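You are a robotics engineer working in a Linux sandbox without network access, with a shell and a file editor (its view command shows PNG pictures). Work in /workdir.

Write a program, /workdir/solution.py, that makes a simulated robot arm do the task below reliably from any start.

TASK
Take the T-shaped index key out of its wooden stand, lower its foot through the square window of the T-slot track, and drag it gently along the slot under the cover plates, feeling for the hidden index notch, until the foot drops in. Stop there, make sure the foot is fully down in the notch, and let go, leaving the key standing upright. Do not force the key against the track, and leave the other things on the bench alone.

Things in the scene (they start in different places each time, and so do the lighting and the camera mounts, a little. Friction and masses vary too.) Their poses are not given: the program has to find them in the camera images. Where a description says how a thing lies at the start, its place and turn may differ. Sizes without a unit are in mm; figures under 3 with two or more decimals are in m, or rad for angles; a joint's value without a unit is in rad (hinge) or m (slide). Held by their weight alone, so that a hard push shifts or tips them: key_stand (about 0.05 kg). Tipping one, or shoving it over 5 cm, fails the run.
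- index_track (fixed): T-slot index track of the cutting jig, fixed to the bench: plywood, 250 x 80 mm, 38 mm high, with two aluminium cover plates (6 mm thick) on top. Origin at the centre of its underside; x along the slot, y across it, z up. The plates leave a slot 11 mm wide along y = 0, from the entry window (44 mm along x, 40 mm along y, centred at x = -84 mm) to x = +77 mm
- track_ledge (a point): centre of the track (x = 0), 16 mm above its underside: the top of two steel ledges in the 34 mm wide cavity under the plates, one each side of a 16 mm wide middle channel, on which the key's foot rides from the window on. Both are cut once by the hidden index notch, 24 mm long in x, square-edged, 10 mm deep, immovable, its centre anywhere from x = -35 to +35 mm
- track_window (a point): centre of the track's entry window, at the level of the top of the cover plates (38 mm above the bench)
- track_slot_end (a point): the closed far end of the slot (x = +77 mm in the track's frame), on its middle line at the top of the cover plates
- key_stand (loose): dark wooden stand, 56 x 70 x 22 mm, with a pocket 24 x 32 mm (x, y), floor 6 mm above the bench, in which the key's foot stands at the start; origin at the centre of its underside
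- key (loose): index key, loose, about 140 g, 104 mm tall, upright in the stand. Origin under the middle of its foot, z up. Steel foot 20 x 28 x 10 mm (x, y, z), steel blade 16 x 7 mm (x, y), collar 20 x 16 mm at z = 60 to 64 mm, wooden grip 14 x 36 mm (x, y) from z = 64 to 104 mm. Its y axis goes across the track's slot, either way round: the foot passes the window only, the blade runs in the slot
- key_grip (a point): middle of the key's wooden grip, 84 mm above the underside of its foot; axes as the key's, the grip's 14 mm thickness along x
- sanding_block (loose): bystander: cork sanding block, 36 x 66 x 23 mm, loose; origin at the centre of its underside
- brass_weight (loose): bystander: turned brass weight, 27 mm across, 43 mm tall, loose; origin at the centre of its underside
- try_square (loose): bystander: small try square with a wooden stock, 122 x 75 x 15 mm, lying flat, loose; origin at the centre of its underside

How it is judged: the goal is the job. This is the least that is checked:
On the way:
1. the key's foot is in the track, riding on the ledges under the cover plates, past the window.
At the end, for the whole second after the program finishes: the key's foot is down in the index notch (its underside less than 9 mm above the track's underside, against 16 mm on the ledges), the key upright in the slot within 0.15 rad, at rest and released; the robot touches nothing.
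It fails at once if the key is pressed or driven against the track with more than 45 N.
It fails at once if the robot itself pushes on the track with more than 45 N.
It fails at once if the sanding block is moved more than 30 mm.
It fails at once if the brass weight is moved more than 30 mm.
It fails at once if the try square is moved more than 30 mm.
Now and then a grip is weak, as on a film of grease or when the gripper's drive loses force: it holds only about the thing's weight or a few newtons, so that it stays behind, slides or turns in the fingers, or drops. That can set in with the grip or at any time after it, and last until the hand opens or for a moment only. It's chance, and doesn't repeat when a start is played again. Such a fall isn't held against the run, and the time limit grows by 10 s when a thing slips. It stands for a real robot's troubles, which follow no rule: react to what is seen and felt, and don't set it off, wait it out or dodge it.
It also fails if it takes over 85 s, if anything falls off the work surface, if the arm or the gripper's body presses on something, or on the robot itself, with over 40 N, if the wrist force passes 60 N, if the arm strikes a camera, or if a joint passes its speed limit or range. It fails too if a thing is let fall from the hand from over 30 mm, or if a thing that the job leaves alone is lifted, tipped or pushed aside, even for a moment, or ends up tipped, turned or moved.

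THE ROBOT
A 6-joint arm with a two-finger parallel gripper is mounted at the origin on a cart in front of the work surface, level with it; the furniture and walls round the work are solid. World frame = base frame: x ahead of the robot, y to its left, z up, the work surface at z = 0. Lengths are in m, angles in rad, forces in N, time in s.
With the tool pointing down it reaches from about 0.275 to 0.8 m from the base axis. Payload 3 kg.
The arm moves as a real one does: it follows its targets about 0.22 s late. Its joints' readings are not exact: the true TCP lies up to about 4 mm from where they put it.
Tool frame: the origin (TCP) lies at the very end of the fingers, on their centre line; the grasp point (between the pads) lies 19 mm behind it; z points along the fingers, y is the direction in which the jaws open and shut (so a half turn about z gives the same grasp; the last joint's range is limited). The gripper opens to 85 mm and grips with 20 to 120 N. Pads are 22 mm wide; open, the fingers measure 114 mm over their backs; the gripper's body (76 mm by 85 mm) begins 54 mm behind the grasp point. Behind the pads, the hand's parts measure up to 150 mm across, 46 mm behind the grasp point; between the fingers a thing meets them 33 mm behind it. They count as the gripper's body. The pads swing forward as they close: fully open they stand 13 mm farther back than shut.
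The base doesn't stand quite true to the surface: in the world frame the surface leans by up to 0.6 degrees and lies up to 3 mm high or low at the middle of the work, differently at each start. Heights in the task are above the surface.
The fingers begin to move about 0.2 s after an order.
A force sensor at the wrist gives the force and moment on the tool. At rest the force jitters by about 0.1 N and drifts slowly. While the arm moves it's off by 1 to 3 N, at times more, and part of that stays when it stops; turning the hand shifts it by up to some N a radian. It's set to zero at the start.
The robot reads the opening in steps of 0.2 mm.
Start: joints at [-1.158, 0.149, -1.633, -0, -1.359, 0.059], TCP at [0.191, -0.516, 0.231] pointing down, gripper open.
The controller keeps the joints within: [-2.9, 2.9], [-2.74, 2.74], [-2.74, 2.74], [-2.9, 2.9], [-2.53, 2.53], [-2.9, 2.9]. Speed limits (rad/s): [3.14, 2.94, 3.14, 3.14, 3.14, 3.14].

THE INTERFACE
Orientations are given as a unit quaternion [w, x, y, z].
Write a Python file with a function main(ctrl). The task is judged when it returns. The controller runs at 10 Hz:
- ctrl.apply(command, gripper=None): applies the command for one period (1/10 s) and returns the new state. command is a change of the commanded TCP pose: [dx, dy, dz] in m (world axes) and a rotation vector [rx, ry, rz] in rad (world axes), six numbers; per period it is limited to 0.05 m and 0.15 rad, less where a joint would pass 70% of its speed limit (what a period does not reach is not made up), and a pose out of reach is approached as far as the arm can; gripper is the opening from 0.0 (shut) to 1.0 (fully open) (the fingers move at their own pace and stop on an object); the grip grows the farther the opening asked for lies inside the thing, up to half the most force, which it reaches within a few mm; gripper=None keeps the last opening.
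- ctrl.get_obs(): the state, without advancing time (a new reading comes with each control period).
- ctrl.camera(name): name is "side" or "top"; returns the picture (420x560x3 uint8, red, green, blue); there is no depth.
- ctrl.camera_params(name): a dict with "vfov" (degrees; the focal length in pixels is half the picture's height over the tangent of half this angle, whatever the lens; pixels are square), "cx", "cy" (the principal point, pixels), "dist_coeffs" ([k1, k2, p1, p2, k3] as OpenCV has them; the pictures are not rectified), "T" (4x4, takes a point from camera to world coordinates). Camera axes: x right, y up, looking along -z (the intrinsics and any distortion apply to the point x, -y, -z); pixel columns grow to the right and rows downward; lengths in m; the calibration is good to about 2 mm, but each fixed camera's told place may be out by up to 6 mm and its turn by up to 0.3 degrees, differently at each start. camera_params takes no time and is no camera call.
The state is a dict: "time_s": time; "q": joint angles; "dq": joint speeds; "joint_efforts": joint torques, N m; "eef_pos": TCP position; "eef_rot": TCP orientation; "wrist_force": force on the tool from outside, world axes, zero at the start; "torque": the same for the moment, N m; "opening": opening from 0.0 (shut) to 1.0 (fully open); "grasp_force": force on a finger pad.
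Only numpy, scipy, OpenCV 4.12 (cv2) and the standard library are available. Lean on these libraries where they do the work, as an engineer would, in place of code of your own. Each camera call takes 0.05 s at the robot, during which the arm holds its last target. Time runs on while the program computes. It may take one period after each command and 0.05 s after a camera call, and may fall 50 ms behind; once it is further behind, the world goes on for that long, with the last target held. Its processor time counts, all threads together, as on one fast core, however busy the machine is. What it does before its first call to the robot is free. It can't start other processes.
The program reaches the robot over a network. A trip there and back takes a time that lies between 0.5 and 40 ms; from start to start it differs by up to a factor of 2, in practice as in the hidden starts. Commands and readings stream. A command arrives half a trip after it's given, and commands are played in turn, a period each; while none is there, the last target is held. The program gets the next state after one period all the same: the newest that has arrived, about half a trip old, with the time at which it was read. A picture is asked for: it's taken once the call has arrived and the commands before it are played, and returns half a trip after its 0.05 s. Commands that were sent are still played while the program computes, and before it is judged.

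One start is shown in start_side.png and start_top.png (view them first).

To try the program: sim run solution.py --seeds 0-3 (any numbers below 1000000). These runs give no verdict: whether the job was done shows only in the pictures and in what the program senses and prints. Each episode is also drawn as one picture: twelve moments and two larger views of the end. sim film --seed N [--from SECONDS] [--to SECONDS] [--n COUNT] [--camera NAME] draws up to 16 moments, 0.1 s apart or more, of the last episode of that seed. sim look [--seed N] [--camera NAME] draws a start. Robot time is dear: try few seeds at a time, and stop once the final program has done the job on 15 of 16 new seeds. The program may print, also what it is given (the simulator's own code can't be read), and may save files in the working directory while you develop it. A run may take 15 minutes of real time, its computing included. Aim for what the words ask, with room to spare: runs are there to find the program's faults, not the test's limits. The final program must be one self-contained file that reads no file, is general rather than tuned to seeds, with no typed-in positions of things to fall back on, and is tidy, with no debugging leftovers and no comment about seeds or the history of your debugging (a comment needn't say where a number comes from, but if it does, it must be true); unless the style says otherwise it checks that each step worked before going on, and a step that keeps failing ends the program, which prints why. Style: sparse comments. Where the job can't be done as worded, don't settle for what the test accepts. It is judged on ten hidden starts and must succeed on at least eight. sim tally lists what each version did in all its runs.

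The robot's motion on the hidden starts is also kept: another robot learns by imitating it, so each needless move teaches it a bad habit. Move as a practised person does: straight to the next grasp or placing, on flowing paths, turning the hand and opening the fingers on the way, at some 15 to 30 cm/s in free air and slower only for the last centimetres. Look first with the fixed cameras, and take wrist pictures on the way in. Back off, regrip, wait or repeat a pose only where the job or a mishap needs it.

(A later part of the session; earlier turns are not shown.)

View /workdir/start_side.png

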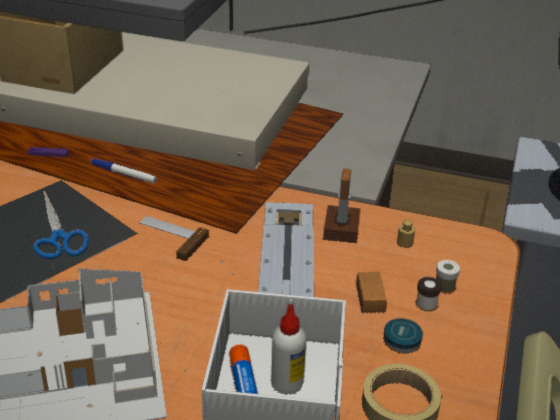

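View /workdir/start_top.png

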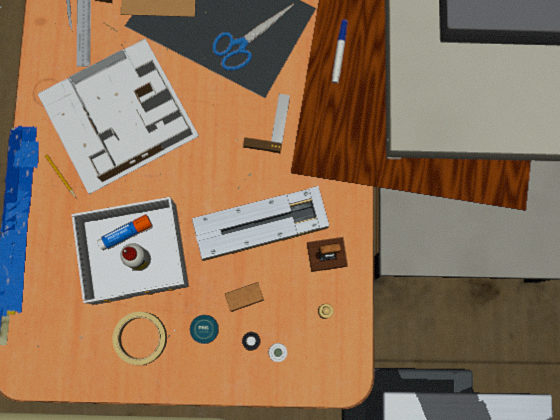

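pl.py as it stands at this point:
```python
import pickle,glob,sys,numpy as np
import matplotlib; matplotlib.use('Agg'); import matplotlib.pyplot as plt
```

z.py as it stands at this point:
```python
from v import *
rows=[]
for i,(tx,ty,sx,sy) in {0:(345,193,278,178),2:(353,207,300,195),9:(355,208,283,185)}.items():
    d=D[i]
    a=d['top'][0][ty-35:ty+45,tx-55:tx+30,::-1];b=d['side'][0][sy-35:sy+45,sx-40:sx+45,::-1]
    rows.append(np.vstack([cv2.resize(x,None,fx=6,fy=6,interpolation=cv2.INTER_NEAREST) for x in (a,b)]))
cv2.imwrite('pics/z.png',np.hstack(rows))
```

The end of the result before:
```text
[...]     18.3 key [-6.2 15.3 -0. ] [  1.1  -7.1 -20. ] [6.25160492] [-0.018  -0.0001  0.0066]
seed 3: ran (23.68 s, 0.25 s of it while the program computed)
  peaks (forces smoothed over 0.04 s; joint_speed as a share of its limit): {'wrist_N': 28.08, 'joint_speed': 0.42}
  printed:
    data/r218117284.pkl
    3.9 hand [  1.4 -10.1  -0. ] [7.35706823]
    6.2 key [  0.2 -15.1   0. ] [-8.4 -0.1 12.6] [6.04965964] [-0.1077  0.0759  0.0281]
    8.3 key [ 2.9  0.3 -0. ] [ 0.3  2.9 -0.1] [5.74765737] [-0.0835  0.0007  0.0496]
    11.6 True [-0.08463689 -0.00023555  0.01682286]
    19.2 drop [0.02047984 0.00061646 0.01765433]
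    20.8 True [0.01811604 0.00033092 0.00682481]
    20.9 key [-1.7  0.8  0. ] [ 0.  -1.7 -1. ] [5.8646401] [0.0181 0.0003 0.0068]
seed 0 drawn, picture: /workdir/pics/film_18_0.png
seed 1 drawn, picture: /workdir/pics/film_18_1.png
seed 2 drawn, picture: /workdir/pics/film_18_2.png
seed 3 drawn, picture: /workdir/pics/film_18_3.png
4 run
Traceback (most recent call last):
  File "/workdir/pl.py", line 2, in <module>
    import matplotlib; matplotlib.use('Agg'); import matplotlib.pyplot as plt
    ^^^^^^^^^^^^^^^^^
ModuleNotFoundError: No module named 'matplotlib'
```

```bash
cd /workdir; cat > pl.py <<'E'
import pickle,sys,numpy as np
np.set_printoptions(precision=1,suppress=True,linewidth=170,sign=' ')
r=pickle.load(open(f'data/r{sys.argv[1]}.pkl','rb'));R=r['track'][1]
t0,t1=map(float,sys.argv[2:4]);st=int(sys.argv[4]) if len(sys.argv)>4 else 1
for c,g,o,foot,b,n in r['log'][::st]:
    if t0<=o['time_s']<=t1:print('%.2f'%o['time_s'],n[-3:-1][0][:10],'c',c[:3]@R*1e3,'ft',foot*1e3,'F',(o['wrist_force']-b)@R,'M',o['torque']@R*10,round(o['opening']*85,1),round(o['grasp_force']))
E
python3 pl.py 218115234 10.8 17; echo; python3 pl.py 218114600 11.2 16
```

```bash
cd /workdir; cat > sh.py <<'E'
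import pickle,sys,numpy as np,cv2
rows=[]
for a in sys.argv[1:]:
    r=pickle.load(open(f'data/r{a}.pkl','rb'))
    ims=[(s[1],'%.1f'%s[2]['time_s']) for s in r['shots'] if s[0]=='side'][1:]+[(r['end'],'end')]
    ims=[cv2.putText(cv2.resize(i[110:300,225:365,::-1],None,fx=2.3,fy=2.3,interpolation=cv2.INTER_CUBIC),t,(3,20),0,.7,(0,255,0),2) for i,t in ims]
    while len(ims)%6: ims.append(ims[0]*0)
    rows+=[np.hstack(ims[i:i+6]) for i in range(0,len(ims),6)]
cv2.imwrite('pics/z.png',np.vstack(rows))
E
python3 sh.py 218115234 218114600 218117185 218117284
```

View /workdir/pics/z.png

```text
10.88 press_down c [ 0.  0. -1.] ft [-84.    0.   20.7] F [ 0.1  0.   0.2] M [ 0.3  0.   0. ] 13.2 58
10.98 press_down c [ 0.   0.  -0.4] ft [-84.    0.   19.7] F [-0.  -0.2 -0.3] M [ 0.4  0.   0.2] 13.2 58
11.08 press_down c [ 0.   0.  -0.4] ft [-84.    0.   18.7] F [-0.1  0.1 -0.5] M [ 0.3  0.1  0.2] 13.2 58
11.18 press_down c [ 0.   0.  -0.4] ft [-84.    0.   17.9] F [ 0.2  0.2 -0.4] M [ 0.4  0.2  0.1] 13.2 58
11.28 press_down c [ 0.   0.  -0.4] ft [-84.    0.   17.3] F [-0.   0.3 -0.1] M [ 0.4  0.1  0.1] 13.2 58
11.38 press_down c [ 0.   0.  -0.4] ft [-84.    0.   16.9] F [-0.1  1.1  5.6] M [ 1.9  0.2  0.1] 13.2 59
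11.48 drag c [ 0.5 -0.  -0. ] ft [-84.   -0.1  16.6] F [-0.2  1.   5.5] M [ 2.1  0.8  0.1] 13.2 59
11.58 drag c [ 1.   0.  -0.1] ft [-83.9  -0.2  16.6] F [-0.2  1.2  7.1] M [ 2.4  0.8  0.1] 13.2 59
11.68 drag c [ 1.5 -0.  -0. ] ft [-83.8  -0.5  16.6] F [-0.1  2.9 21.6] M [ 5.8  0.5  0.1] 13.2 61
11.78 drag c [ 1.8  0.1  0.3] ft [-83.8  -0.5  16.5] F [-0.3  2.6 21.4] M [ 5.4  0.3  0.3] 13.2 61
11.88 drag c [ 1.8  0.1  0.3] ft [-83.8  -0.5  16.5] F [-6.6  0.8 37. ] M [  0.7  15.3   0.1] 13.2 64
11.98 drag c [ 1.8 -0.   0.6] ft [-83.4  -0.4  16.5] F [-6.  -0.5 32.8] M [-0.9 13.6 -0. ] 13.2 64
12.08 drag c [ 1.8 -0.   0.5] ft [-82.4  -0.4  16.5] F [-5.6 -0.2 31.3] M [-0.  13.1 -0.1] 13.2 63
12.18 drag c [ 1.8 -0.   0.5] ft [-80.7  -0.4  16.5] F [-5.1 -0.2 28.6] M [-0.  12.1  0. ] 13.2 63
12.28 drag c [ 1.8 -0.   0.4] ft [-78.8  -0.4  16.5] F [-4.3  0.1 25.6] M [ 0.2 10.9 -0.1] 13.2 62
12.38 drag c [ 1.8 -0.   0.4] ft [-77.   -0.5  16.5] F [-3.8  0.2 23.2] M [ 0.4  9.8 -0. ] 13.2 62
12.48 drag c [ 1.8 -0.   0.3] ft [-75.   -0.5  16.5] F [-3.3 -0.  21.1] M [ 0.6  8.7 -0.2] 13.2 62
12.58 drag c [ 1.8 -0.   0.3] ft [-73.1  -0.6  16.6] F [-3.  -0.2 18.9] M [ 0.7  7.7 -0. ] 13.2 61
12.68 drag c [ 1.8 -0.   0.2] ft [-71.2  -0.6  16.6] F [-2.9 -0.5 16.3] M [-0.9  6.6  0. ] 13.2 61
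12.78 drag c [ 1.8 -0.   0.2] ft [-69.5  -0.4  16.6] F [-2.4 -0.2 15.5] M [-0.6  6.4  0.1] 13.2 61
12.88 drag c [ 1.8 -0.   0.1] ft [-67.7  -0.1  16.6] F [-2.4 -0.1 14.4] M [-0.5  5.9 -0. ] 13.2 61
12.98 drag c [ 1.8 -0.   0.1] ft [-66.    0.1  16.6] F [-2.7 -0.2 13.5] M [-0.4  5.7  0. ] 13.2 60
13.08 drag c [ 1.8 -0.   0.1] ft [-64.2   0.2  16.6] F [-2.2 -0.8 12.7] M [-0.5  5.  -0. ] 13.2 60
13.18 drag c [ 1.8 -0.   0.1] ft [-62.5   0.3  16.7] F [-1.8 -0.2 11.9] M [-0.3  4.7  0. ] 13.2 60
13.28 drag c [ 1.8 -0.   0.1] ft [-60.7   0.4  16.7] F [-2.1  0.1 10.7] M [-0.4  4.6 -0.1] 13.2 60
13.38 drag c [ 1.8 -0.   0.1] ft [-58.9   0.5  16.7] F [-1.8 -0.1 10.4] M [-0.4  4.1  0.2] 13.2 60
13.48 drag c [ 1.8 -0.   0. ] ft [-57.1   0.6  16.7] F [-1.2  0.4 10.3] M [-0.4  3.8  0. ] 13.2 60
13.58 drag c [ 1.8 -0.   0. ] ft [-55.3   0.6  16.7] F [-1.6 -0.1  9.9] M [-0.3  3.8 -0. ] 13.2 60
13.68 drag c [ 1.8 -0.   0. ] ft [-53.5   0.7  16.7] F [-1.6 -0.4  9.7] M [-0.4  3.7 -0.1] 13.2 60
13.78 drag c [ 1.8 -0.   0. ] ft [-51.7   0.7  16.7] F [-1.5 -0.1  9.7] M [-0.8  3.5  0. ] 13.2 60
13.88 drag c [ 1.8 -0.   0. ] ft [-49.9   0.7  16.7] F [-1.4  0.3  9.2] M [-0.5  3.5  0. ] 13.2 60
13.98 drag c [ 1.8 -0.   0. ] ft [-48.1   0.8  16.7] F [-1.2  0.3  9.8] M [-0.5  3.5  0.1] 13.2 60
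14.08 drag c [ 1.8 -0.   0. ] ft [-46.3   0.8  16.8] F [-1.  -0.   9.5] M [-0.5  3.5  0.1] 13.2 60
14.18 drag c [ 1.3  0.   0. ] ft [-44.5   0.8  16.8] F [-1.  -0.   9.1] M [-0.5  3.5  0.1] 13.2 60
14.28 drag c [ 1.3  0.   0. ] ft [-42.7   0.8  16.8] F [-1.2 -0.1  8.7] M [-0.3  3.4 -0. ] 13.2 60
14.38 drag c [ 1.3  0.   0. ] ft [-41.1   0.8  16.8] F [-1.5 -0.1  8.6] M [-0.3  3.6  0.1] 13.2 60
14.48 drag c [ 1.3  0.   0. ] ft [-39.6   0.8  16.8] F [-1.2 -0.   8.7] M [-0.2  3.6  0. ] 13.2 60
14.58 drag c [ 1.3  0.   0. ] ft [-38.2   0.9  16.8] F [-1.3 -0.2  8.1] M [-0.2  4.   0.1] 13.2 60
14.68 drag c [ 1.3  0.   0. ] ft [-36.9   0.9  16.8] F [-1.3 -0.1  8.1] M [-0.1  4.3  0.1] 13.2 60
14.78 drag c [ 1.3  0.   0. ] ft [-35.7   0.9  16.7] F [-1.2 -0.2  7.5] M [-0.2  4.1 -0.1] 13.2 60
14.88 drag c [ 1.3  0.  -0. ] ft [-34.4   1.   16.7] F [-0.6  0.2 -0.5] M [ 0.3  0.3  0.1] 13.2 58
14.98 drag c [-5.1  0.   0. ] ft [-33.2   1.5  16.2] F [ 0.4  0.4 -0.4] M [ 0.4  0.1  0.2] 13.2 58
15.08 press_down c [ 0.  0. -1.] ft [-31.5   1.9  16.8] F [ 0.2 -0.1  0.4] M [ 0.2 -0.1 -0. ] 13.2 58
15.18 press_down c [ 0.  0. -1.] ft [-30.6   1.1  17.8] F [-0.1  0.   0. ] M [ 0.4  0.2  0.1] 13.2 58
15.28 press_down c [ 0.  0. -1.] ft [-30.7   1.1  17.8] F [-0.2 -0.1 -0. ] M [ 0.2  0.1  0.1] 13.2 58
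15.38 press_down c [ 0.  0. -1.] ft [-30.7   1.2  17.8] F [-0.2  0.1 -0. ] M [ 0.4  0.1  0.2] 13.2 58
15.48 press_down c [ 0.  0. -1.] ft [-30.7   1.2  17.8] F [-0.   0.1  0. ] M [ 0.2  0.   0. ] 13.2 58
15.58 press_down c [ 0.  0. -1.] ft [-30.7   1.1  17.8] F [-0.5  0.3 -0.1] M [ 0.7  0.3 -0. ] 13.2 58
15.68 press_down c [ 0.  0. -1.] ft [-30.6   1.1  17.8] F [ 0.  -0.8 -0.2] M [ 0.2 -0.1  0. ] 13.2 58
15.78 press_down c [ 0.  0. -1.] ft [-29.9  -0.4  17.8] F [ 0.5 -0.5  0.3] M [ 0.3 -0.   0. ] 13.2 58
15.88 press_down c [ 0.  0. -1.] ft [-29.8  -1.5  17.8] F [ 0.1 -0.4 -0.1] M [ 0.4  0.2  0. ] 13.2 58
15.98 press_down c [ 0.  0. -1.] ft [-30.9  -1.2  15.8] F [ 0.1  0.  -0. ] M [ 0.3  0.1  0.3] 13.2 58
16.08 press_down c [ 0.  0. -1.] ft [-31.9  -0.3  13.4] F [-0.2 -0.2 -0. ] M [ 0.3  0.1  0.1] 13.2 58
16.18 press_down c [ 0.  0. -1.] ft [-32.4  -0.1  11.8] F [-0.1  0.2  0.2] M [ 0.4  0.   0.1] 13.2 58
16.28 press_down c [ 0.  0. -1.] ft [-32.5  -0.1  10.6] F [-0.   0.2  0. ] M [ 0.4  0.  -0. ] 13.2 58
16.38 press_down c [ 0.   0.  -0.4] ft [-32.5  -0.    9.6] F [-0.   0.5  0.1] M [ 0.5  0.1  0.1] 13.2 58
16.48 press_down c [ 0.   0.  -0.4] ft [-32.6   0.1   8.5] F [ 0.  -0.3 -0.2] M [ 0.2 -0.   0.1] 13.2 58
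16.58 press_down c [ 0.   0.  -0.4] ft [-32.6   0.1   7.6] F [ 0.1 -0.  -0. ] M [ 0.2  0.1  0.1] 13.2 58
16.68 press_down c [ 0.   0.  -0.4] ft [-32.6   0.1   7. ] F [-0.2  1.1  6.5] M [ 2.4  1.  -0.1] 13.2 59
16.86 run c [ 0.  0.  0.] ft [-32.6   0.1   6.9] F [-0.7  1.2  6.3] M [ 3.3  1.7  0. ] 13.2 60
16.96 run c [ 0.  0.  0.] ft [-32.3  -0.4   6.9] F [-0.8  2.7 19.3] M [ 6.   1.7 -0. ] 13.2 61

11.24 press_down c [ 0.   0.  -0.4] ft [-84.5  -0.2  17.4] F [ 0.1  0.  -0.1] M [-0.2 -0.   0. ] 12.9 58
11.34 press_down c [ 0.   0.  -0.4] ft [-84.5  -0.3  17. ] F [ 0.1  0.1 -0.1] M [-0.1 -0.2  0.1] 12.9 58
11.44 press_down c [ 0.   0.  -0.4] ft [-84.6  -0.3  16.6] F [-0.4  0.1 -0.1] M [-0.2  0.1  0. ] 12.9 58
11.54 press_down c [ 0.   0.  -0.4] ft [-84.6  -0.3  16.1] F [-0.5  0.   3.2] M [ 0.2  0.7  0.3] 12.9 59
11.64 press_down c [ 0.   0.  -0.4] ft [-84.5  -0.3  15.8] F [-1.2  0.1  6.5] M [ 1.6  2.3  0.2] 12.9 59
11.74 drag c [ 0.5  0.  -0. ] ft [-84.5  -0.4  15.7] F [-1.8  0.3 11.2] M [ 3.   3.7  0.4] 13.2 60
11.84 drag c [ 1.   0.   0.1] ft [-84.5  -0.6  15.7] F [-1.9  0.7 14.4] M [ 3.8  3.6  0.4] 13.2 60
11.94 drag c [ 1.5  0.   0.1] ft [-84.4  -0.7  15.7] F [-2.1  0.4 18.5] M [ 4.   4.   0.3] 13.2 61
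12.04 drag c [ 1.8  0.   0.2] ft [-84.4  -0.7  15.6] F [-2.4 -0.2 24.5] M [ 3.6  4.5  0.2] 13.2 62
12.14 drag c [ 1.8  0.   0.3] ft [-84.4  -0.7  15.6] F [-2.6 -0.3 31.9] M [ 3.5  5.3  0.6] 13.2 63
12.24 drag c [ 1.8  0.   0.5] ft [-84.4  -0.8  15.5] F [-3.7  1.9 32.8] M [ 8.1  8.1  1. ] 13.2 63
12.34 drag c [ 1.8  0.   0.5] ft [-84.4  -0.9  15.5] F [-4.6  3.1 32.8] M [ 11.1   8.7   0.4] 13.2 63
12.44 drag c [ 1.8  0.1  0.5] ft [-84.   -1.3  15.6] F [-4.1  0.4 28. ] M [ 4.7  8.5  0.4] 13.2 62
12.54 drag c [ 1.8  0.   0.4] ft [-82.7  -1.7  15.6] F [-2.9  0.1 24.8] M [ 3.4  6.7  0.3] 13.2 62
12.64 drag c [ 1.8  0.   0.3] ft [-80.9  -1.9  15.6] F [-2.6 -0.2 22. ] M [ 3.1  6.2  0.6] 13.2 62
12.74 drag c [ 1.8  0.   0.3] ft [-79.   -1.9  15.6] F [-2.9  0.4 20.1] M [ 3.   5.9  0.4] 13.2 61
12.84 drag c [ 1.8  0.   0.2] ft [-77.1  -1.9  15.6] F [-2.7 -0.3 18. ] M [ 3.   6.2  0.5] 13.2 61
12.94 drag c [ 1.8  0.   0.2] ft [-75.3  -2.   15.6] F [-2.5 -1.2 15.9] M [ 0.6  6.   0.6] 13.2 61
13.04 drag c [ 1.8  0.   0.2] ft [-73.6  -2.   15.7] F [-2.4 -0.4 14.8] M [ 0.9  5.5  0.5] 13.2 61
13.14 drag c [ 1.8  0.   0.1] ft [-71.9  -1.7  15.7] F [-1.8 -0.6 13.6] M [ 1.   5.1  0.4] 13.2 60
13.24 drag c [ 1.8  0.   0.1] ft [-70.1  -1.5  15.7] F [-2.  -0.8 12.4] M [ 0.9  4.7  0.4] 13.2 60
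13.34 drag c [ 1.8  0.   0.1] ft [-68.3  -1.4  15.7] F [-2.1 -0.8 11.4] M [ 0.9  4.2  0.4] 13.2 60
13.44 drag c [ 1.8  0.   0.1] ft [-66.6  -1.3  15.7] F [-2.1  0.1 10.8] M [ 0.9  4.2  0.5] 13.2 60
13.54 drag c [ 1.8  0.   0.1] ft [-64.8  -1.2  15.7] F [-1.7 -0.2 10.5] M [ 1.   3.9  0.3] 13.2 60
13.64 drag c [ 1.8  0.   0.1] ft [-63.   -1.2  15.7] F [-1.8 -0.4  9.7] M [ 1.   3.8  0.4] 12.9 60
13.74 drag c [ 1.8  0.   0. ] ft [-61.2  -1.1  15.8] F [-1.9 -0.5  9.9] M [ 0.9  3.7  0.4] 12.9 60
13.84 drag c [ 1.8  0.   0. ] ft [-59.5  -1.1  15.8] F [-1.7 -0.4  8.9] M [ 1.   3.5  0.3] 12.9 60
13.94 drag c [ 1.8  0.   0. ] ft [-57.7  -1.1  15.8] F [-1.4 -0.1  9. ] M [ 1.   3.2  0.3] 12.9 60
14.04 drag c [ 1.8  0.   0. ] ft [-55.9  -1.1  15.8] F [-1.8 -0.2  9.3] M [ 0.9  3.7  0.3] 12.9 60
14.14 drag c [ 1.8  0.   0. ] ft [-54.1  -1.   15.7] F [-1.5 -0.2  8.9] M [ 1.   3.7  0.4] 12.9 60
14.24 drag c [ 1.8  0.   0. ] ft [-52.3  -1.   15.7] F [-1.5 -0.1  9.2] M [ 1.2  3.8  0.3] 12.9 60
14.34 drag c [ 1.8  0.   0. ] ft [-50.5  -1.   15.7] F [-1.4  0.3  8.8] M [ 1.2  3.7  0.4] 12.9 60
14.44 drag c [ 1.8  0.   0. ] ft [-48.8  -0.9  15.7] F [-1.2  0.2  7.9] M [ 1.5  3.8  0.3] 12.9 60
14.54 drag c [ 1.8  0.  -0. ] ft [-46.9  -0.9  15.7] F [-1.1 -0.   8.2] M [ 1.5  3.9  0.4] 12.9 59
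14.64 drag c [ 1.8  0.   0. ] ft [-45.2  -0.9  15.7] F [-1.2  0.   8.4] M [ 1.6  4.   0.3] 12.9 59
14.74 drag c [ 1.3  0.   0. ] ft [-43.4  -0.9  15.7] F [-1.6  0.2  8.3] M [ 1.6  4.1  0.3] 12.9 59
14.84 drag c [ 1.3  0.   0. ] ft [-41.6  -0.9  15.7] F [-1.2 -0.   8.2] M [ 1.7  4.1  0.3] 12.9 59
14.94 drag c [ 1.3  0.   0. ] ft [-39.9  -0.9  15.7] F [-1.2  0.5  7.5] M [ 1.7  3.7  0.3] 12.9 59
15.04 drag c [ 1.3  0.  -0. ] ft [-38.5  -0.9  15.6] F [-0.8  0.   6.9] M [ 1.1  2.2  0.1] 12.9 59
15.14 drag c [ 1.3  0.  -0. ] ft [-37.   -0.9  15.6] F [-1.   0.1  5. ] M [ 0.2  2.1  0.1] 12.9 59
15.24 drag c [ 1.3  0.  -0.1] ft [-35.7  -0.9  15.5] F [-0.3  0.  -0.6] M [-0.1  0.1  0.1] 12.9 58
15.34 drag c [-8.4  0.   0. ] ft [-33.8  -0.1  15.4] F [-0.2  0.1 -0.6] M [-0.1 -0.3  0.2] 12.9 58
15.44 press_down c [ 0.  0. -1.] ft [-30.6   0.1  16.4] F [-0.4 -0.2  0.1] M [-0.2  0.2  0. ] 12.9 58
15.54 press_down c [ 0.  0. -1.] ft [-29.6  -0.1  16.9] F [-0.1  0.1 -0.1] M [-0.1  0.1  0.1] 12.9 58
15.64 press_down c [ 0.  0. -1.] ft [-29.5  -0.1  16.9] F [-0.   0.2 -0.2] M [ 0.  -0.1  0.1] 12.9 58
15.74 press_down c [ 0.  0. -1.] ft [-29.6  -0.1  17. ] F [ 0.5 -0.2 -0.3] M [-0.3  0.   0.1] 12.9 58
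15.84 press_down c [ 0.  0. -1.] ft [-29.7   0.3  16.7] F [ 1.5 -0.3  9.9] M [-0.6 -5.1 -0.1] 12.9 60
```

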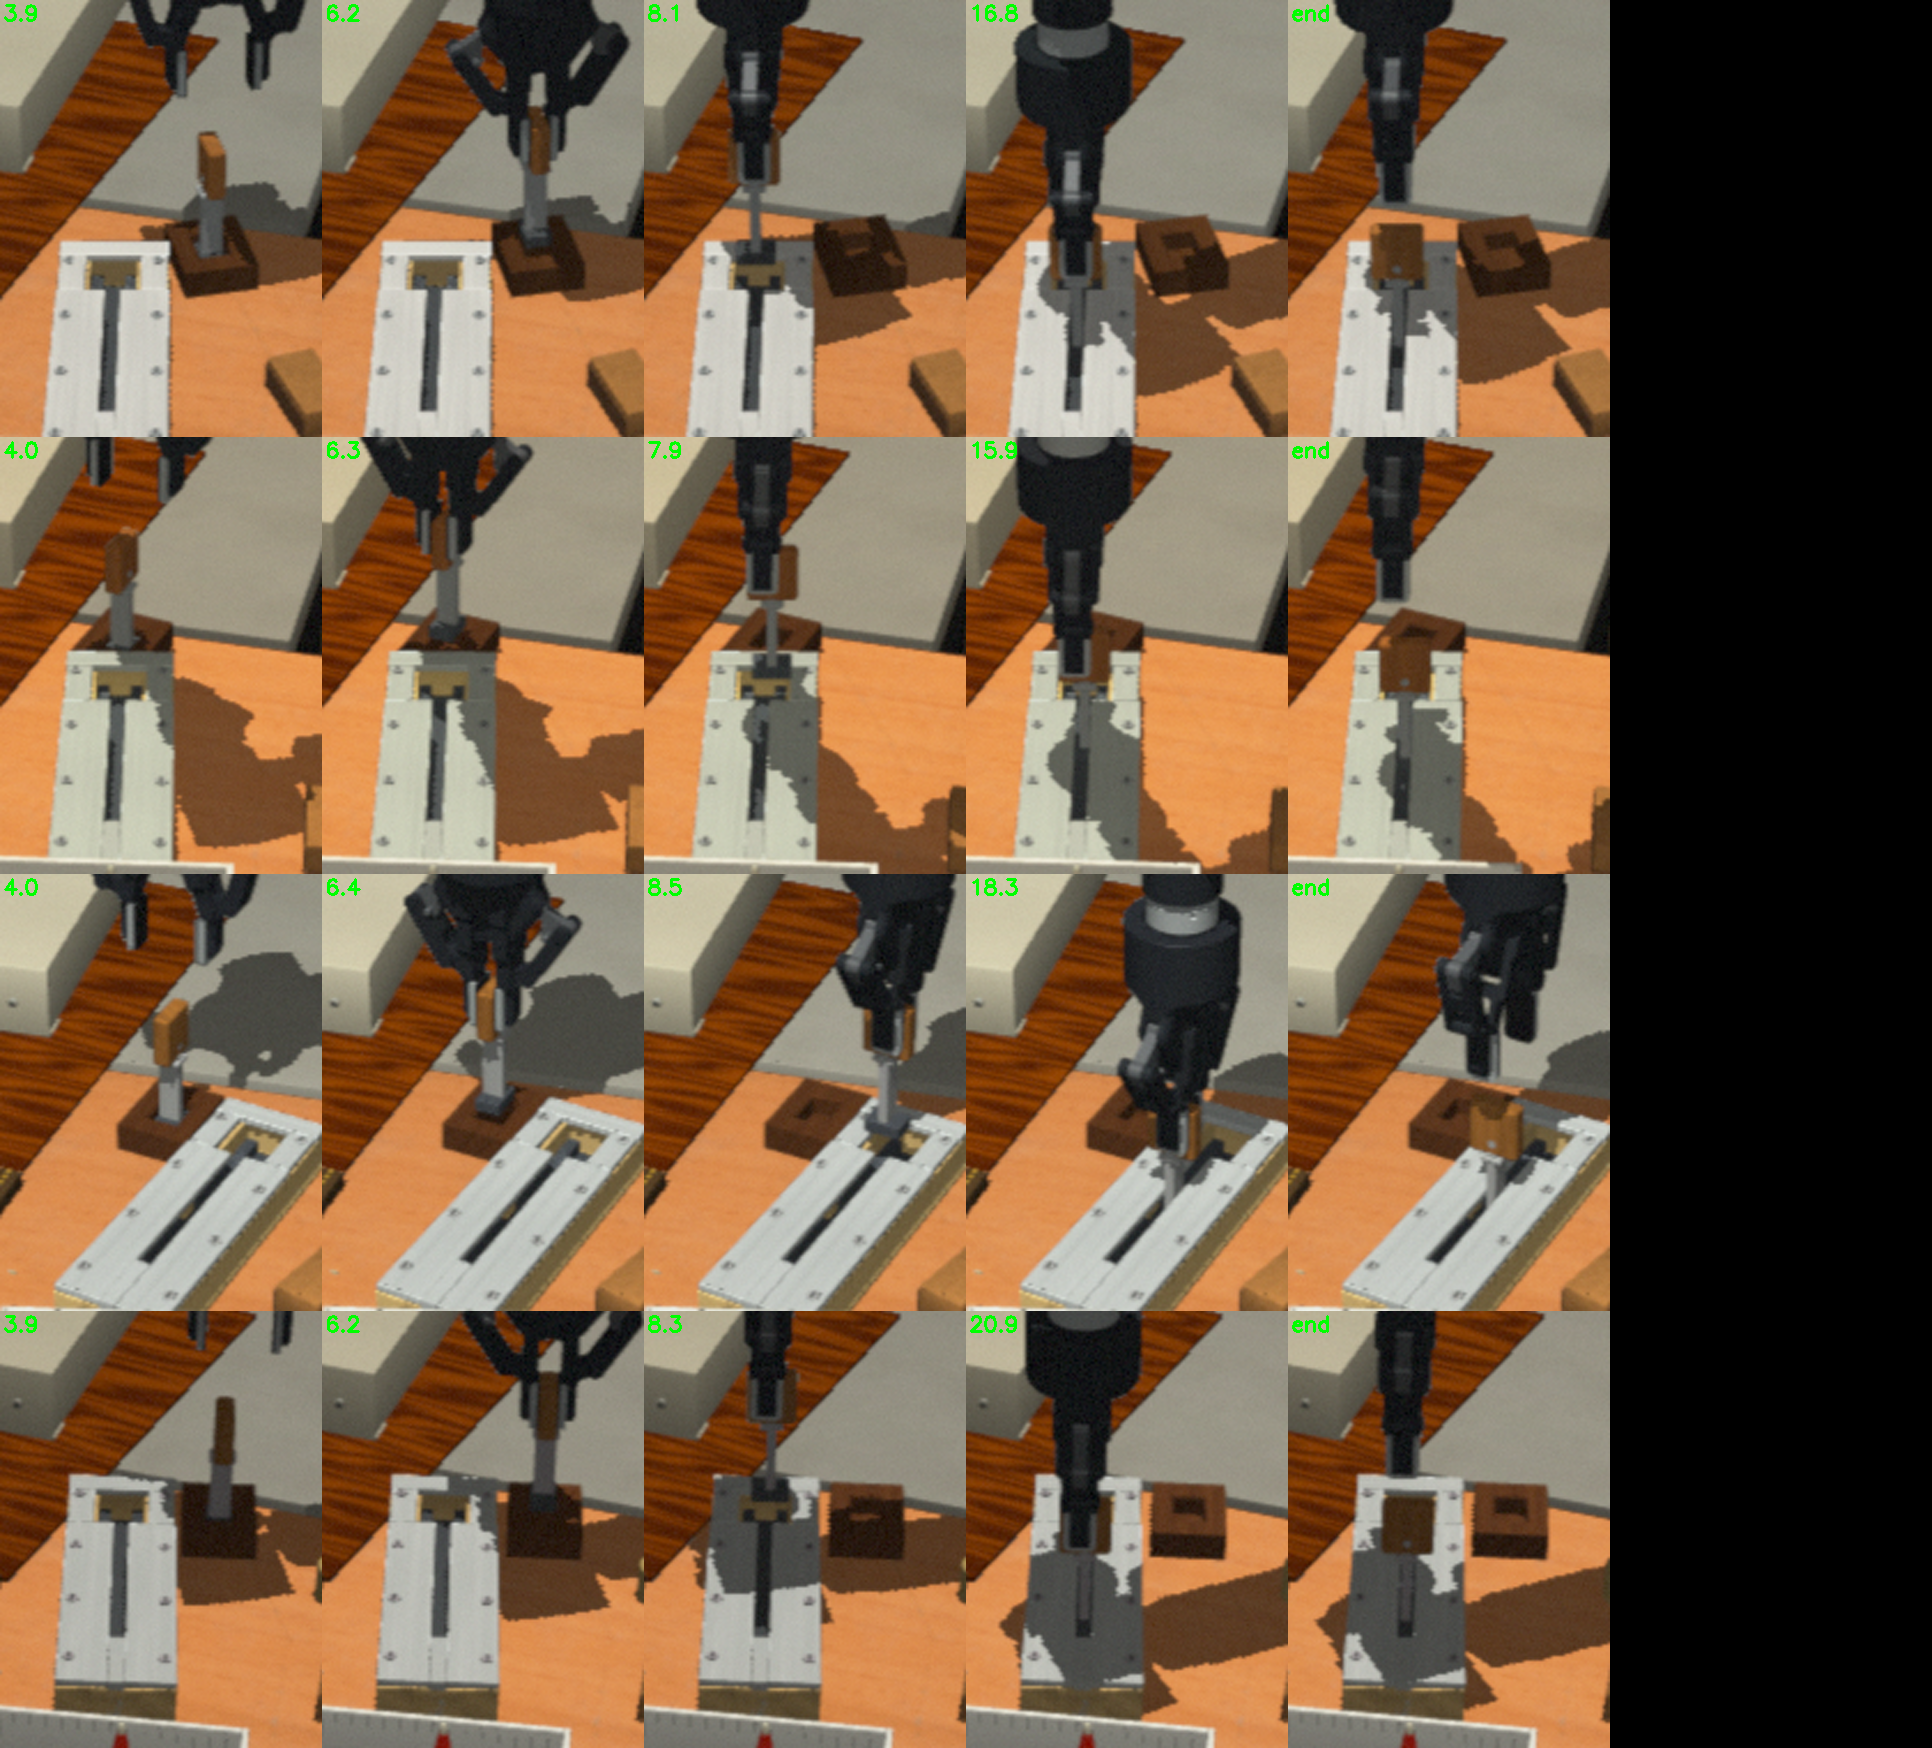

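```bash
cd /workdir; cat > id.py <<'E'
import pickle,numpy as np,glob
from scipy.optimize import nnls
for f in sorted(glob.glob('data/e*.pkl')):
    r=pickle.load(open(f,'rb'));L=r['log'][:32]
    c=np.array([l[0][1] for l in L]);m=np.array([l[2]['eef_pos'][1] for l in L])
    A=np.array([[c[max(i-k,0)] for k in range(7)] for i in range(8,32)])
    print(nnls(A,m[8:32])[0].round(2))
E
python3 id.py; python3 pl.py 218117284 11.3 21 2;  python3 pl.py 218117284 3.5 8.8
```

```text
[0.   0.13 0.54 0.24 0.   0.   0.08]
[0.   0.17 0.52 0.23 0.   0.   0.08]
11.32 press_down c [ 0.   0.  -0.4] ft [-84.6  -0.2  18.9] F [ 0.1  0.4 -0.3] M [-0.1 -0.   0. ] 13.2 58
11.52 press_down c [ 0.   0.  -0.4] ft [-84.6  -0.1  17.4] F [ 0.2 -0.1 -0.2] M [-0.   0.1  0. ] 13.2 58
11.72 drag c [ 0.5 -0.  -0. ] ft [-84.6  -0.2  16.8] F [ 0.4  1.3  9.7] M [ 2.4 -0.5 -0.1] 13.2 60
11.92 drag c [ 1.5  0.   0.1] ft [-84.6  -0.5  16.8] F [-0.2  2.3 15.8] M [ 4.9  0.8 -0. ] 13.2 61
12.12 drag c [ 1.8  0.1  0.2] ft [-84.5  -0.6  16.7] F [  0.2   2.9  23.1] M [ 6.  -0.   0.1] 13.2 62
12.32 drag c [ 1.8  0.1  0.4] ft [-84.5  -0.6  16.7] F [-3.5  1.1 28.3] M [ 0.4  9.4 -0.2] 13.2 63
12.52 drag c [ 1.8 -0.   0.4] ft [-82.6  -0.3  16.6] F [-3.7  0.2 25.9] M [-1.6  9.  -0.1] 13.2 62
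12.72 drag c [ 1.8 -0.   0.3] ft [-79.1  -0.3  16.7] F [-2.5  0.1 21.2] M [-1.1  7.6 -0. ] 13.2 62
12.92 drag c [ 1.8 -0.   0.2] ft [-75.4  -0.3  16.7] F [-2.5 -0.5 17.3] M [-0.8  6.6 -0.1] 13.2 61
13.12 drag c [ 1.8 -0.   0.2] ft [-71.7  -0.4  16.7] F [-2.2  0.4 14.6] M [-0.7  5.7 -0.2] 13.2 61
13.32 drag c [ 1.8 -0.   0.1] ft [-68.   -0.6  16.7] F [-2.2  0.7 13. ] M [-0.5  5.  -0.2] 13.2 60
13.52 drag c [ 1.8 -0.   0.1] ft [-64.4  -0.4  16.8] F [-2.  -0.1 10.7] M [-1.3  4.5 -0.1] 13.2 60
13.72 drag c [ 1.8 -0.   0. ] ft [-60.9  -0.2  16.8] F [-1.8  0.3 10.1] M [-1.   4.3 -0.1] 13.2 60
13.92 drag c [ 1.8 -0.   0. ] ft [-57.3  -0.1  16.8] F [-1.5 -0.1  9.5] M [-0.8  4.2 -0.1] 13.2 60
14.12 drag c [ 1.8 -0.   0. ] ft [-53.7   0.   16.8] F [-1.1  0.4  9.1] M [-0.8  4.  -0.1] 13.2 60
14.32 drag c [ 1.8 -0.   0. ] ft [-50.1   0.   16.8] F [-1.5 -0.2  8.8] M [-0.8  3.9 -0.2] 13.2 60
14.52 drag c [ 1.8 -0.   0. ] ft [-46.5   0.   16.8] F [-1.1  0.1  8.6] M [-0.8  3.9 -0. ] 13.2 60
14.72 drag c [ 1.3  0.   0. ] ft [-42.9   0.1  16.8] F [-1.1  0.4  8.5] M [-0.7  3.8 -0.2] 13.2 60
14.92 drag c [ 1.3  0.   0. ] ft [-39.8   0.   16.8] F [-1.6  0.3  7.9] M [-0.8  3.7 -0.1] 13.2 60
15.12 drag c [ 1.3  0.  -0. ] ft [-37.1   0.1  16.8] F [-1.5 -0.2  8.2] M [-0.7  3.5 -0.1] 13.2 60
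15.32 drag c [ 1.3  0.   0. ] ft [-34.5   0.   16.8] F [-1.1  0.2  8. ] M [-0.5  3.2 -0.1] 13.2 60
15.52 drag c [ 1.3  0.  -0. ] ft [-31.9   0.1  16.7] F [-1.4 -0.4  7.9] M [-0.6  3.5 -0.2] 13.2 60
15.72 drag c [ 1.3  0.   0. ] ft [-29.3  -0.   16.8] F [-1.6 -0.4  8.1] M [-0.6  3.3 -0.2] 13.2 60
15.92 drag c [ 1.3  0.  -0. ] ft [-26.7  -0.   16.8] F [-1.4  0.1  7.9] M [-0.6  3.4 -0.1] 13.2 60
16.12 drag c [ 1.3  0.  -0. ] ft [-24.1  -0.   16.7] F [-1.2  0.4  7.8] M [-0.7  3.3 -0. ] 13.2 60
16.32 drag c [ 1.3  0.   0. ] ft [-21.5  -0.1  16.8] F [-1.5  0.   8.3] M [-0.6  3.3  0. ] 13.2 60
16.52 drag c [ 1.3  0.   0. ] ft [-18.9  -0.1  16.7] F [-1.4  0.3  8. ] M [-0.7  3.4 -0.2] 13.2 60
16.72 drag c [ 1.3  0.   0. ] ft [-16.3  -0.1  16.8] F [-1.6  0.   8.2] M [-0.6  3.3 -0.1] 13.2 60
16.92 drag c [ 1.3  0.  -0. ] ft [-13.7  -0.2  16.8] F [-0.7  0.1  8.1] M [-0.5  3.4 -0. ] 13.2 60
17.12 drag c [ 1.3  0.   0. ] ft [-11.1  -0.2  16.8] F [-1.3 -0.3  8.2] M [-0.6  3.4 -0.2] 13.2 60
17.32 drag c [ 1.3  0.   0. ] ft [-8.5 -0.2 16.7] F [-1.5 -0.1  7.7] M [-0.6  3.3 -0. ] 13.2 60
17.52 drag c [ 1.3  0.  -0. ] ft [-5.9 -0.2 16.8] F [-1.1 -0.1  7.6] M [-0.5  3.3 -0.1] 13.2 60
17.72 drag c [ 1.3  0.   0. ] ft [-3.3 -0.3 16.8] F [-1.2 -0.4  8.4] M [-0.6  3.4 -0.1] 13.2 60
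17.92 drag c [ 1.3  0.   0. ] ft [-0.7 -0.3 16.8] F [-1.1 -0.2  7.9] M [-0.6  3.5 -0.2] 13.2 60
18.12 drag c [ 1.3  0.   0. ] ft [ 1.9 -0.3 16.8] F [-1.5  0.1  8. ] M [-0.8  3.5 -0.2] 13.2 60
18.32 drag c [ 1.3  0.   0. ] ft [ 4.5 -0.3 16.8] F [-1.2 -0.6  8.3] M [-0.9  3.7 -0.2] 13.2 60
18.52 drag c [ 1.3  0.  -0. ] ft [ 7.1 -0.3 16.7] F [-1.8 -0.5  8.1] M [-0.8  3.7 -0.2] 13.2 60
18.72 drag c [ 1.3  0.  -0. ] ft [ 9.7 -0.4 16.7] F [-1.1 -0.1  7.3] M [-0.9  3.6 -0.2] 13.2 60
18.92 drag c [ 1.3  0.  -0. ] ft [12.3 -0.4 16.7] F [-0.8 -0.3  7.2] M [-0.8  2.1 -0. ] 13.2 59
19.12 drag c [ 1.3  0.  -0.1] ft [14.9 -0.2 16.5] F [-0.2  0.2  0. ] M [ 0.1  0.1 -0.1] 13.2 58
19.32 press_down c [ 0.  0. -1.] ft [ 20.5   0.6  17.7] F [-0.6 -0.1  0. ] M [-0.2  0.3 -0.1] 13.2 58
19.52 press_down c [ 0.  0. -1.] ft [ 21.4   0.4  18.2] F [-0.1 -0.1  0. ] M [-0.1  0.  -0.1] 13.2 58
19.72 press_down c [ 0.  0. -1.] ft [ 21.4   0.4  18.2] F [ 0.2 -0.2  0.1] M [ 0.  -0.  -0.1] 13.2 58
19.92 press_down c [ 0.  0. -1.] ft [ 19.5   1.   16.6] F [ 0.2  0.3  0.3] M [-0.1  0.1 -0.1] 13.2 59
20.12 press_down c [ 0.  0. -1.] ft [ 18.2   0.1  15.1] F [-0.   0.1 -0.4] M [-0. -0. -0.] 13.2 59
20.32 press_down c [ 0.  0. -1.] ft [18.1 -0.7 14.4] F [ 0.6  0.2 -0.2] M [-0.1  0.1  0.1] 13.2 59
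20.52 press_down c [ 0.  0. -1.] ft [17.8 -0.3 11.1] F [-0.1 -0.   0.3] M [ 0.   0.1  0. ] 13.2 59
20.72 press_down c [ 0.   0.  -0.4] ft [ 17.8   0.1   8.3] F [ 0.   0.4  0.1] M [-0.1 -0.   0. ] 13.2 59
21.00 run c [ 0.  0.  0.] ft [ 18.1   0.3   6.8] F [-0.2  1.5  8.1] M [ 3.6  1.3  0. ] 13.2 60
3.58 pick c [  6.3  -4.6 -14.5] ft [ 0.  0.  0.] F [ 0.7  1.2  0.4] M [-0.2 -0.2  0.1] 47.1 0
3.68 pick c [  2.   -1.5 -11.2] ft [ 0.  0.  0.] F [ 0.5 -0.6  0.6] M [-0.1 -0.2  0.1] 47.1 0
3.78 pick c [ 0.3 -0.2 -6.5] ft [ 0.  0.  0.] F [-0.2 -0.5  0.3] M [-0.  -0.2  0. ] 47.1 0
3.97 pick c [ 2.6 -0.3 -7.3] ft [ 0.  0.  0.] F [-0.3  0.3  0.1] M [-0.  -0.1  0.1] 47.1 0
4.07 pick c [ 2.3 -0.3 -7.8] ft [ 0.  0.  0.] F [-0.8  0.3  0.1] M [ 0.1  0.1 -0.1] 47.1 0
4.17 pick c [ 1.9 -0.2 -7.9] ft [ 0.  0.  0.] F [-0.2 -0.1 -0.3] M [ 0.1  0.   0. ] 47.1 0
4.27 pick c [ 1.5 -0.2 -8. ] ft [ 0.  0.  0.] F [-0.5 -0.5 -0.4] M [ 0.  -0.1  0. ] 47.1 0
4.37 pick c [ 1.  -0.1 -8.1] ft [ 0.  0.  0.] F [-0.9  0.3  0.3] M [-0.1 -0.1  0.1] 47.1 0
4.47 pick c [ 0.4 -0.  -6.5] ft [ 0.  0.  0.] F [-0.   0.   0.4] M [ 0.1  0.1  0.2] 47.1 0
4.57 pick c [ 0.1 -0.  -3.9] ft [ 0.  0.  0.] F [ 0.2  0.3 -0. ] M [ 0.2 -0.   0. ] 47.1 0
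4.67 pick c [ 0.  -0.  -1.3] ft [ 0.  0.  0.] F [-0.2  0.1 -0.2] M [ 0.1  0.   0. ] 47.1 0
4.77 pick c [ 0.  0.  0.] ft [ 0.  0.  0.] F [ 0.1  0.8 -0.7] M [ 0.1 -0.1 -0. ] 47.1 0
4.87 pick c [ 0.  0.  0.] ft [ 0.  0.  0.] F [ 0.3  0.3 -0.3] M [ 0.   0.  -0.1] 47.1 0
4.97 pick c [ 0.  0.  0.] ft [ 0.  0.  0.] F [-0.1  0.5 -0.3] M [ 0.1 -0.  -0. ] 47.1 0
5.07 pick c [ 0.  0.  0.] ft [ 0.  0.  0.] F [-0.4  0.2 -0.3] M [-0.   0.1 -0. ] 37.4 0
5.17 pick c [ 0.  0.  0.] ft [ 0.  0.  0.] F [-0.3  0.3 -0.5] M [ 0.  0.  0.] 22.6 0
5.27 pick c [ 0.  0.  0.] ft [ 0.  0.  0.] F [-0.1  0.2  5.7] M [ 0.1  0.1  0. ] 13.2 59
5.37 carry c [ 0.   0.   0.5] ft [-107.4   74.4    6. ] F [ 0.   0.4  6.7] M [-0.2  0.   0.1] 13.2 59
5.47 carry c [ 0.   0.   1.4] ft [-107.4   74.4    6. ] F [ 0.   0.5  6.6] M [-0.2  0.1 -0. ] 13.2 59
5.57 carry c [ 0.   0.   2.4] ft [-107.4   74.5    6. ] F [ 0.   0.5  6.6] M [-0.3  0.1  0. ] 13.2 59
5.67 carry c [ 0.   0.   3.3] ft [-107.4   74.5    6. ] F [-0.1  0.5  6.8] M [-0.3  0.1  0.1] 13.2 59
5.77 carry c [ 0.   0.   4.3] ft [-107.4   74.4    6. ] F [ 0.2 -0.6  5.9] M [-2.8 -0.1  0.1] 13.2 59
5.87 carry c [-0.   0.   5.2] ft [-107.4   74.5    6. ] F [ 0.3 -0.1 -2.3] M [-0.3 -0.   0.1] 13.2 58
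5.97 carry c [ 0.  -0.   6.1] ft [-108.    76.6    6.4] F [ 0.1  0.4 -2.3] M [ 0.2  0.2 -0. ] 13.2 58
6.07 carry c [ 0.  -0.   7.1] ft [-108.7   79.6    9.6] F [-0.9  0.6 -1.9] M [ 0.1  0.1 -0. ] 13.2 58
6.17 carry c [-0.   0.   7.8] ft [-108.5   78.8   16.5] F [-0.8  0.5 -1.7] M [-0.1 -0.  -0. ] 13.2 58
6.34 carry c [ 0.3 -1.   3.5] ft [-107.6   75.5   31.1] F [ 0.   0.6 -2. ] M [-0.1  0.  -0. ] 13.2 58
6.44 carry c [ 1.  -3.2  3.1] ft [-107.5   74.8   38.1] F [-0.3  0.4 -2.2] M [ 0.2 -0.   0. ] 13.2 58
6.54 carry c [ 1.5 -4.7  2.3] ft [-107.3   74.3   42.4] F [-0.1  1.  -2.7] M [ 0.3  0.   0. ] 13.2 58
6.64 carry c [ 1.8 -5.8  1.7] ft [-107.    73.2   45.8] F [ 0.5 -0.  -1.8] M [ 0.1  0.1 -0. ] 13.2 58
6.74 carry c [ 2.1 -6.8  1.2] ft [-106.2   69.8   50.5] F [-0.1 -0.3 -1.6] M [ 0.1  0.3  0.1] 13.2 58
6.84 carry c [ 2.2 -7.2  0.7] ft [-104.7   64.3   55.8] F [ 0.1  0.5 -3.1] M [ 0.2  0.1 -0. ] 13.2 58
6.94 carry c [ 2.3 -7.2  0.2] ft [-102.7   58.7   58.6] F [ 0.2  0.3 -2. ] M [ 0.1  0.   0.1] 13.2 58
7.04 carry c [ 2.3 -7.2 -0.1] ft [-100.6   52.6   60. ] F [-1.4  0.4 -2.2] M [ 0.1  0.   0. ] 13.2 58
7.14 carry c [ 2.2 -7.1 -0.5] ft [-98.4  45.9  60.9] F [-0.5 -0.9 -3.5] M [ 0.1 -0.  -0. ] 13.2 58
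7.24 carry c [ 2.  -6.3 -0.8] ft [-96.1  38.8  61.4] F [-0.2 -0.5 -2.6] M [ 0.1  0.1 -0.1] 13.2 58
7.34 carry c [ 1.7 -5.4 -1. ] ft [-93.9  31.7  61.5] F [-0.9  0.7 -1.5] M [ 0.1  0.  -0.1] 13.2 58
7.44 carry c [ 1.4 -4.5 -1.2] ft [-91.6  24.8  61.2] F [-0.2  0.4 -1.9] M [ 0.1 -0.   0.2] 13.2 58
7.54 carry c [ 1.1 -3.5 -1.4] ft [-89.6  18.5  60.5] F [-0.7 -0.4 -2.3] M [-0.   0.   0.1] 13.2 58
7.64 carry c [ 0.8 -2.5 -1.5] ft [-87.7  12.9  59.6] F [-0.2  0.5 -1.5] M [-0.   0.1  0.1] 13.2 58
7.74 carry c [ 0.5 -1.5 -1.6] ft [-86.2   8.2  58.4] F [-0.4  0.7 -1.6] M [-0.1  0.1 -0.1] 13.2 58
7.84 carry c [ 0.1 -0.5 -1.2] ft [-85.    4.6  57.1] F [-1.   1.3 -1.6] M [ 0.   0.   0.1] 13.2 58
7.94 carry c [ 0.  -0.  -0.4] ft [-84.1   2.2  55.6] F [ 0.4  0.5 -1.4] M [-0.2  0.1 -0.1] 13.2 58
8.04 carry c [ 0.  0.  0.] ft [-83.7   1.1  54.1] F [-0.1  0.4 -1.8] M [-0.1  0.   0. ] 13.2 58
8.14 carry c [ 0.  0.  0.] ft [-83.5   0.7  52.9] F [-0.1  0.5 -1.6] M [-0.1 -0.  -0.1] 13.2 58
8.24 carry c [ 0.  0.  0.] ft [-83.5   0.8  52. ] F [ 0.   0.5 -1.9] M [-0.1  0.   0. ] 13.2 58
8.42 carry c [-0.  -0.3 -0.4] ft [-83.1   3.5  48.8] F [-0.4  0.4 -2. ] M [ 0.1 -0.  -0. ] 13.2 58
8.52 carry c [-0.1 -0.8 -1.3] ft [-83.1   3.5  47.6] F [-0.1  0.1 -1.8] M [ 0.1  0.1 -0. ] 13.2 58
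8.62 carry c [-0.1 -1.1 -1.9] ft [-83.    3.4  46.9] F [ 0.2  0.4 -1.9] M [ 0.1 -0.1  0. ] 13.2 58
8.72 carry c [-0.1 -0.8 -1.3] ft [-83.1   2.9  46.2] F [ 0.1  0.5 -2. ] M [-0.   0.2 -0. ] 13.2 58
```

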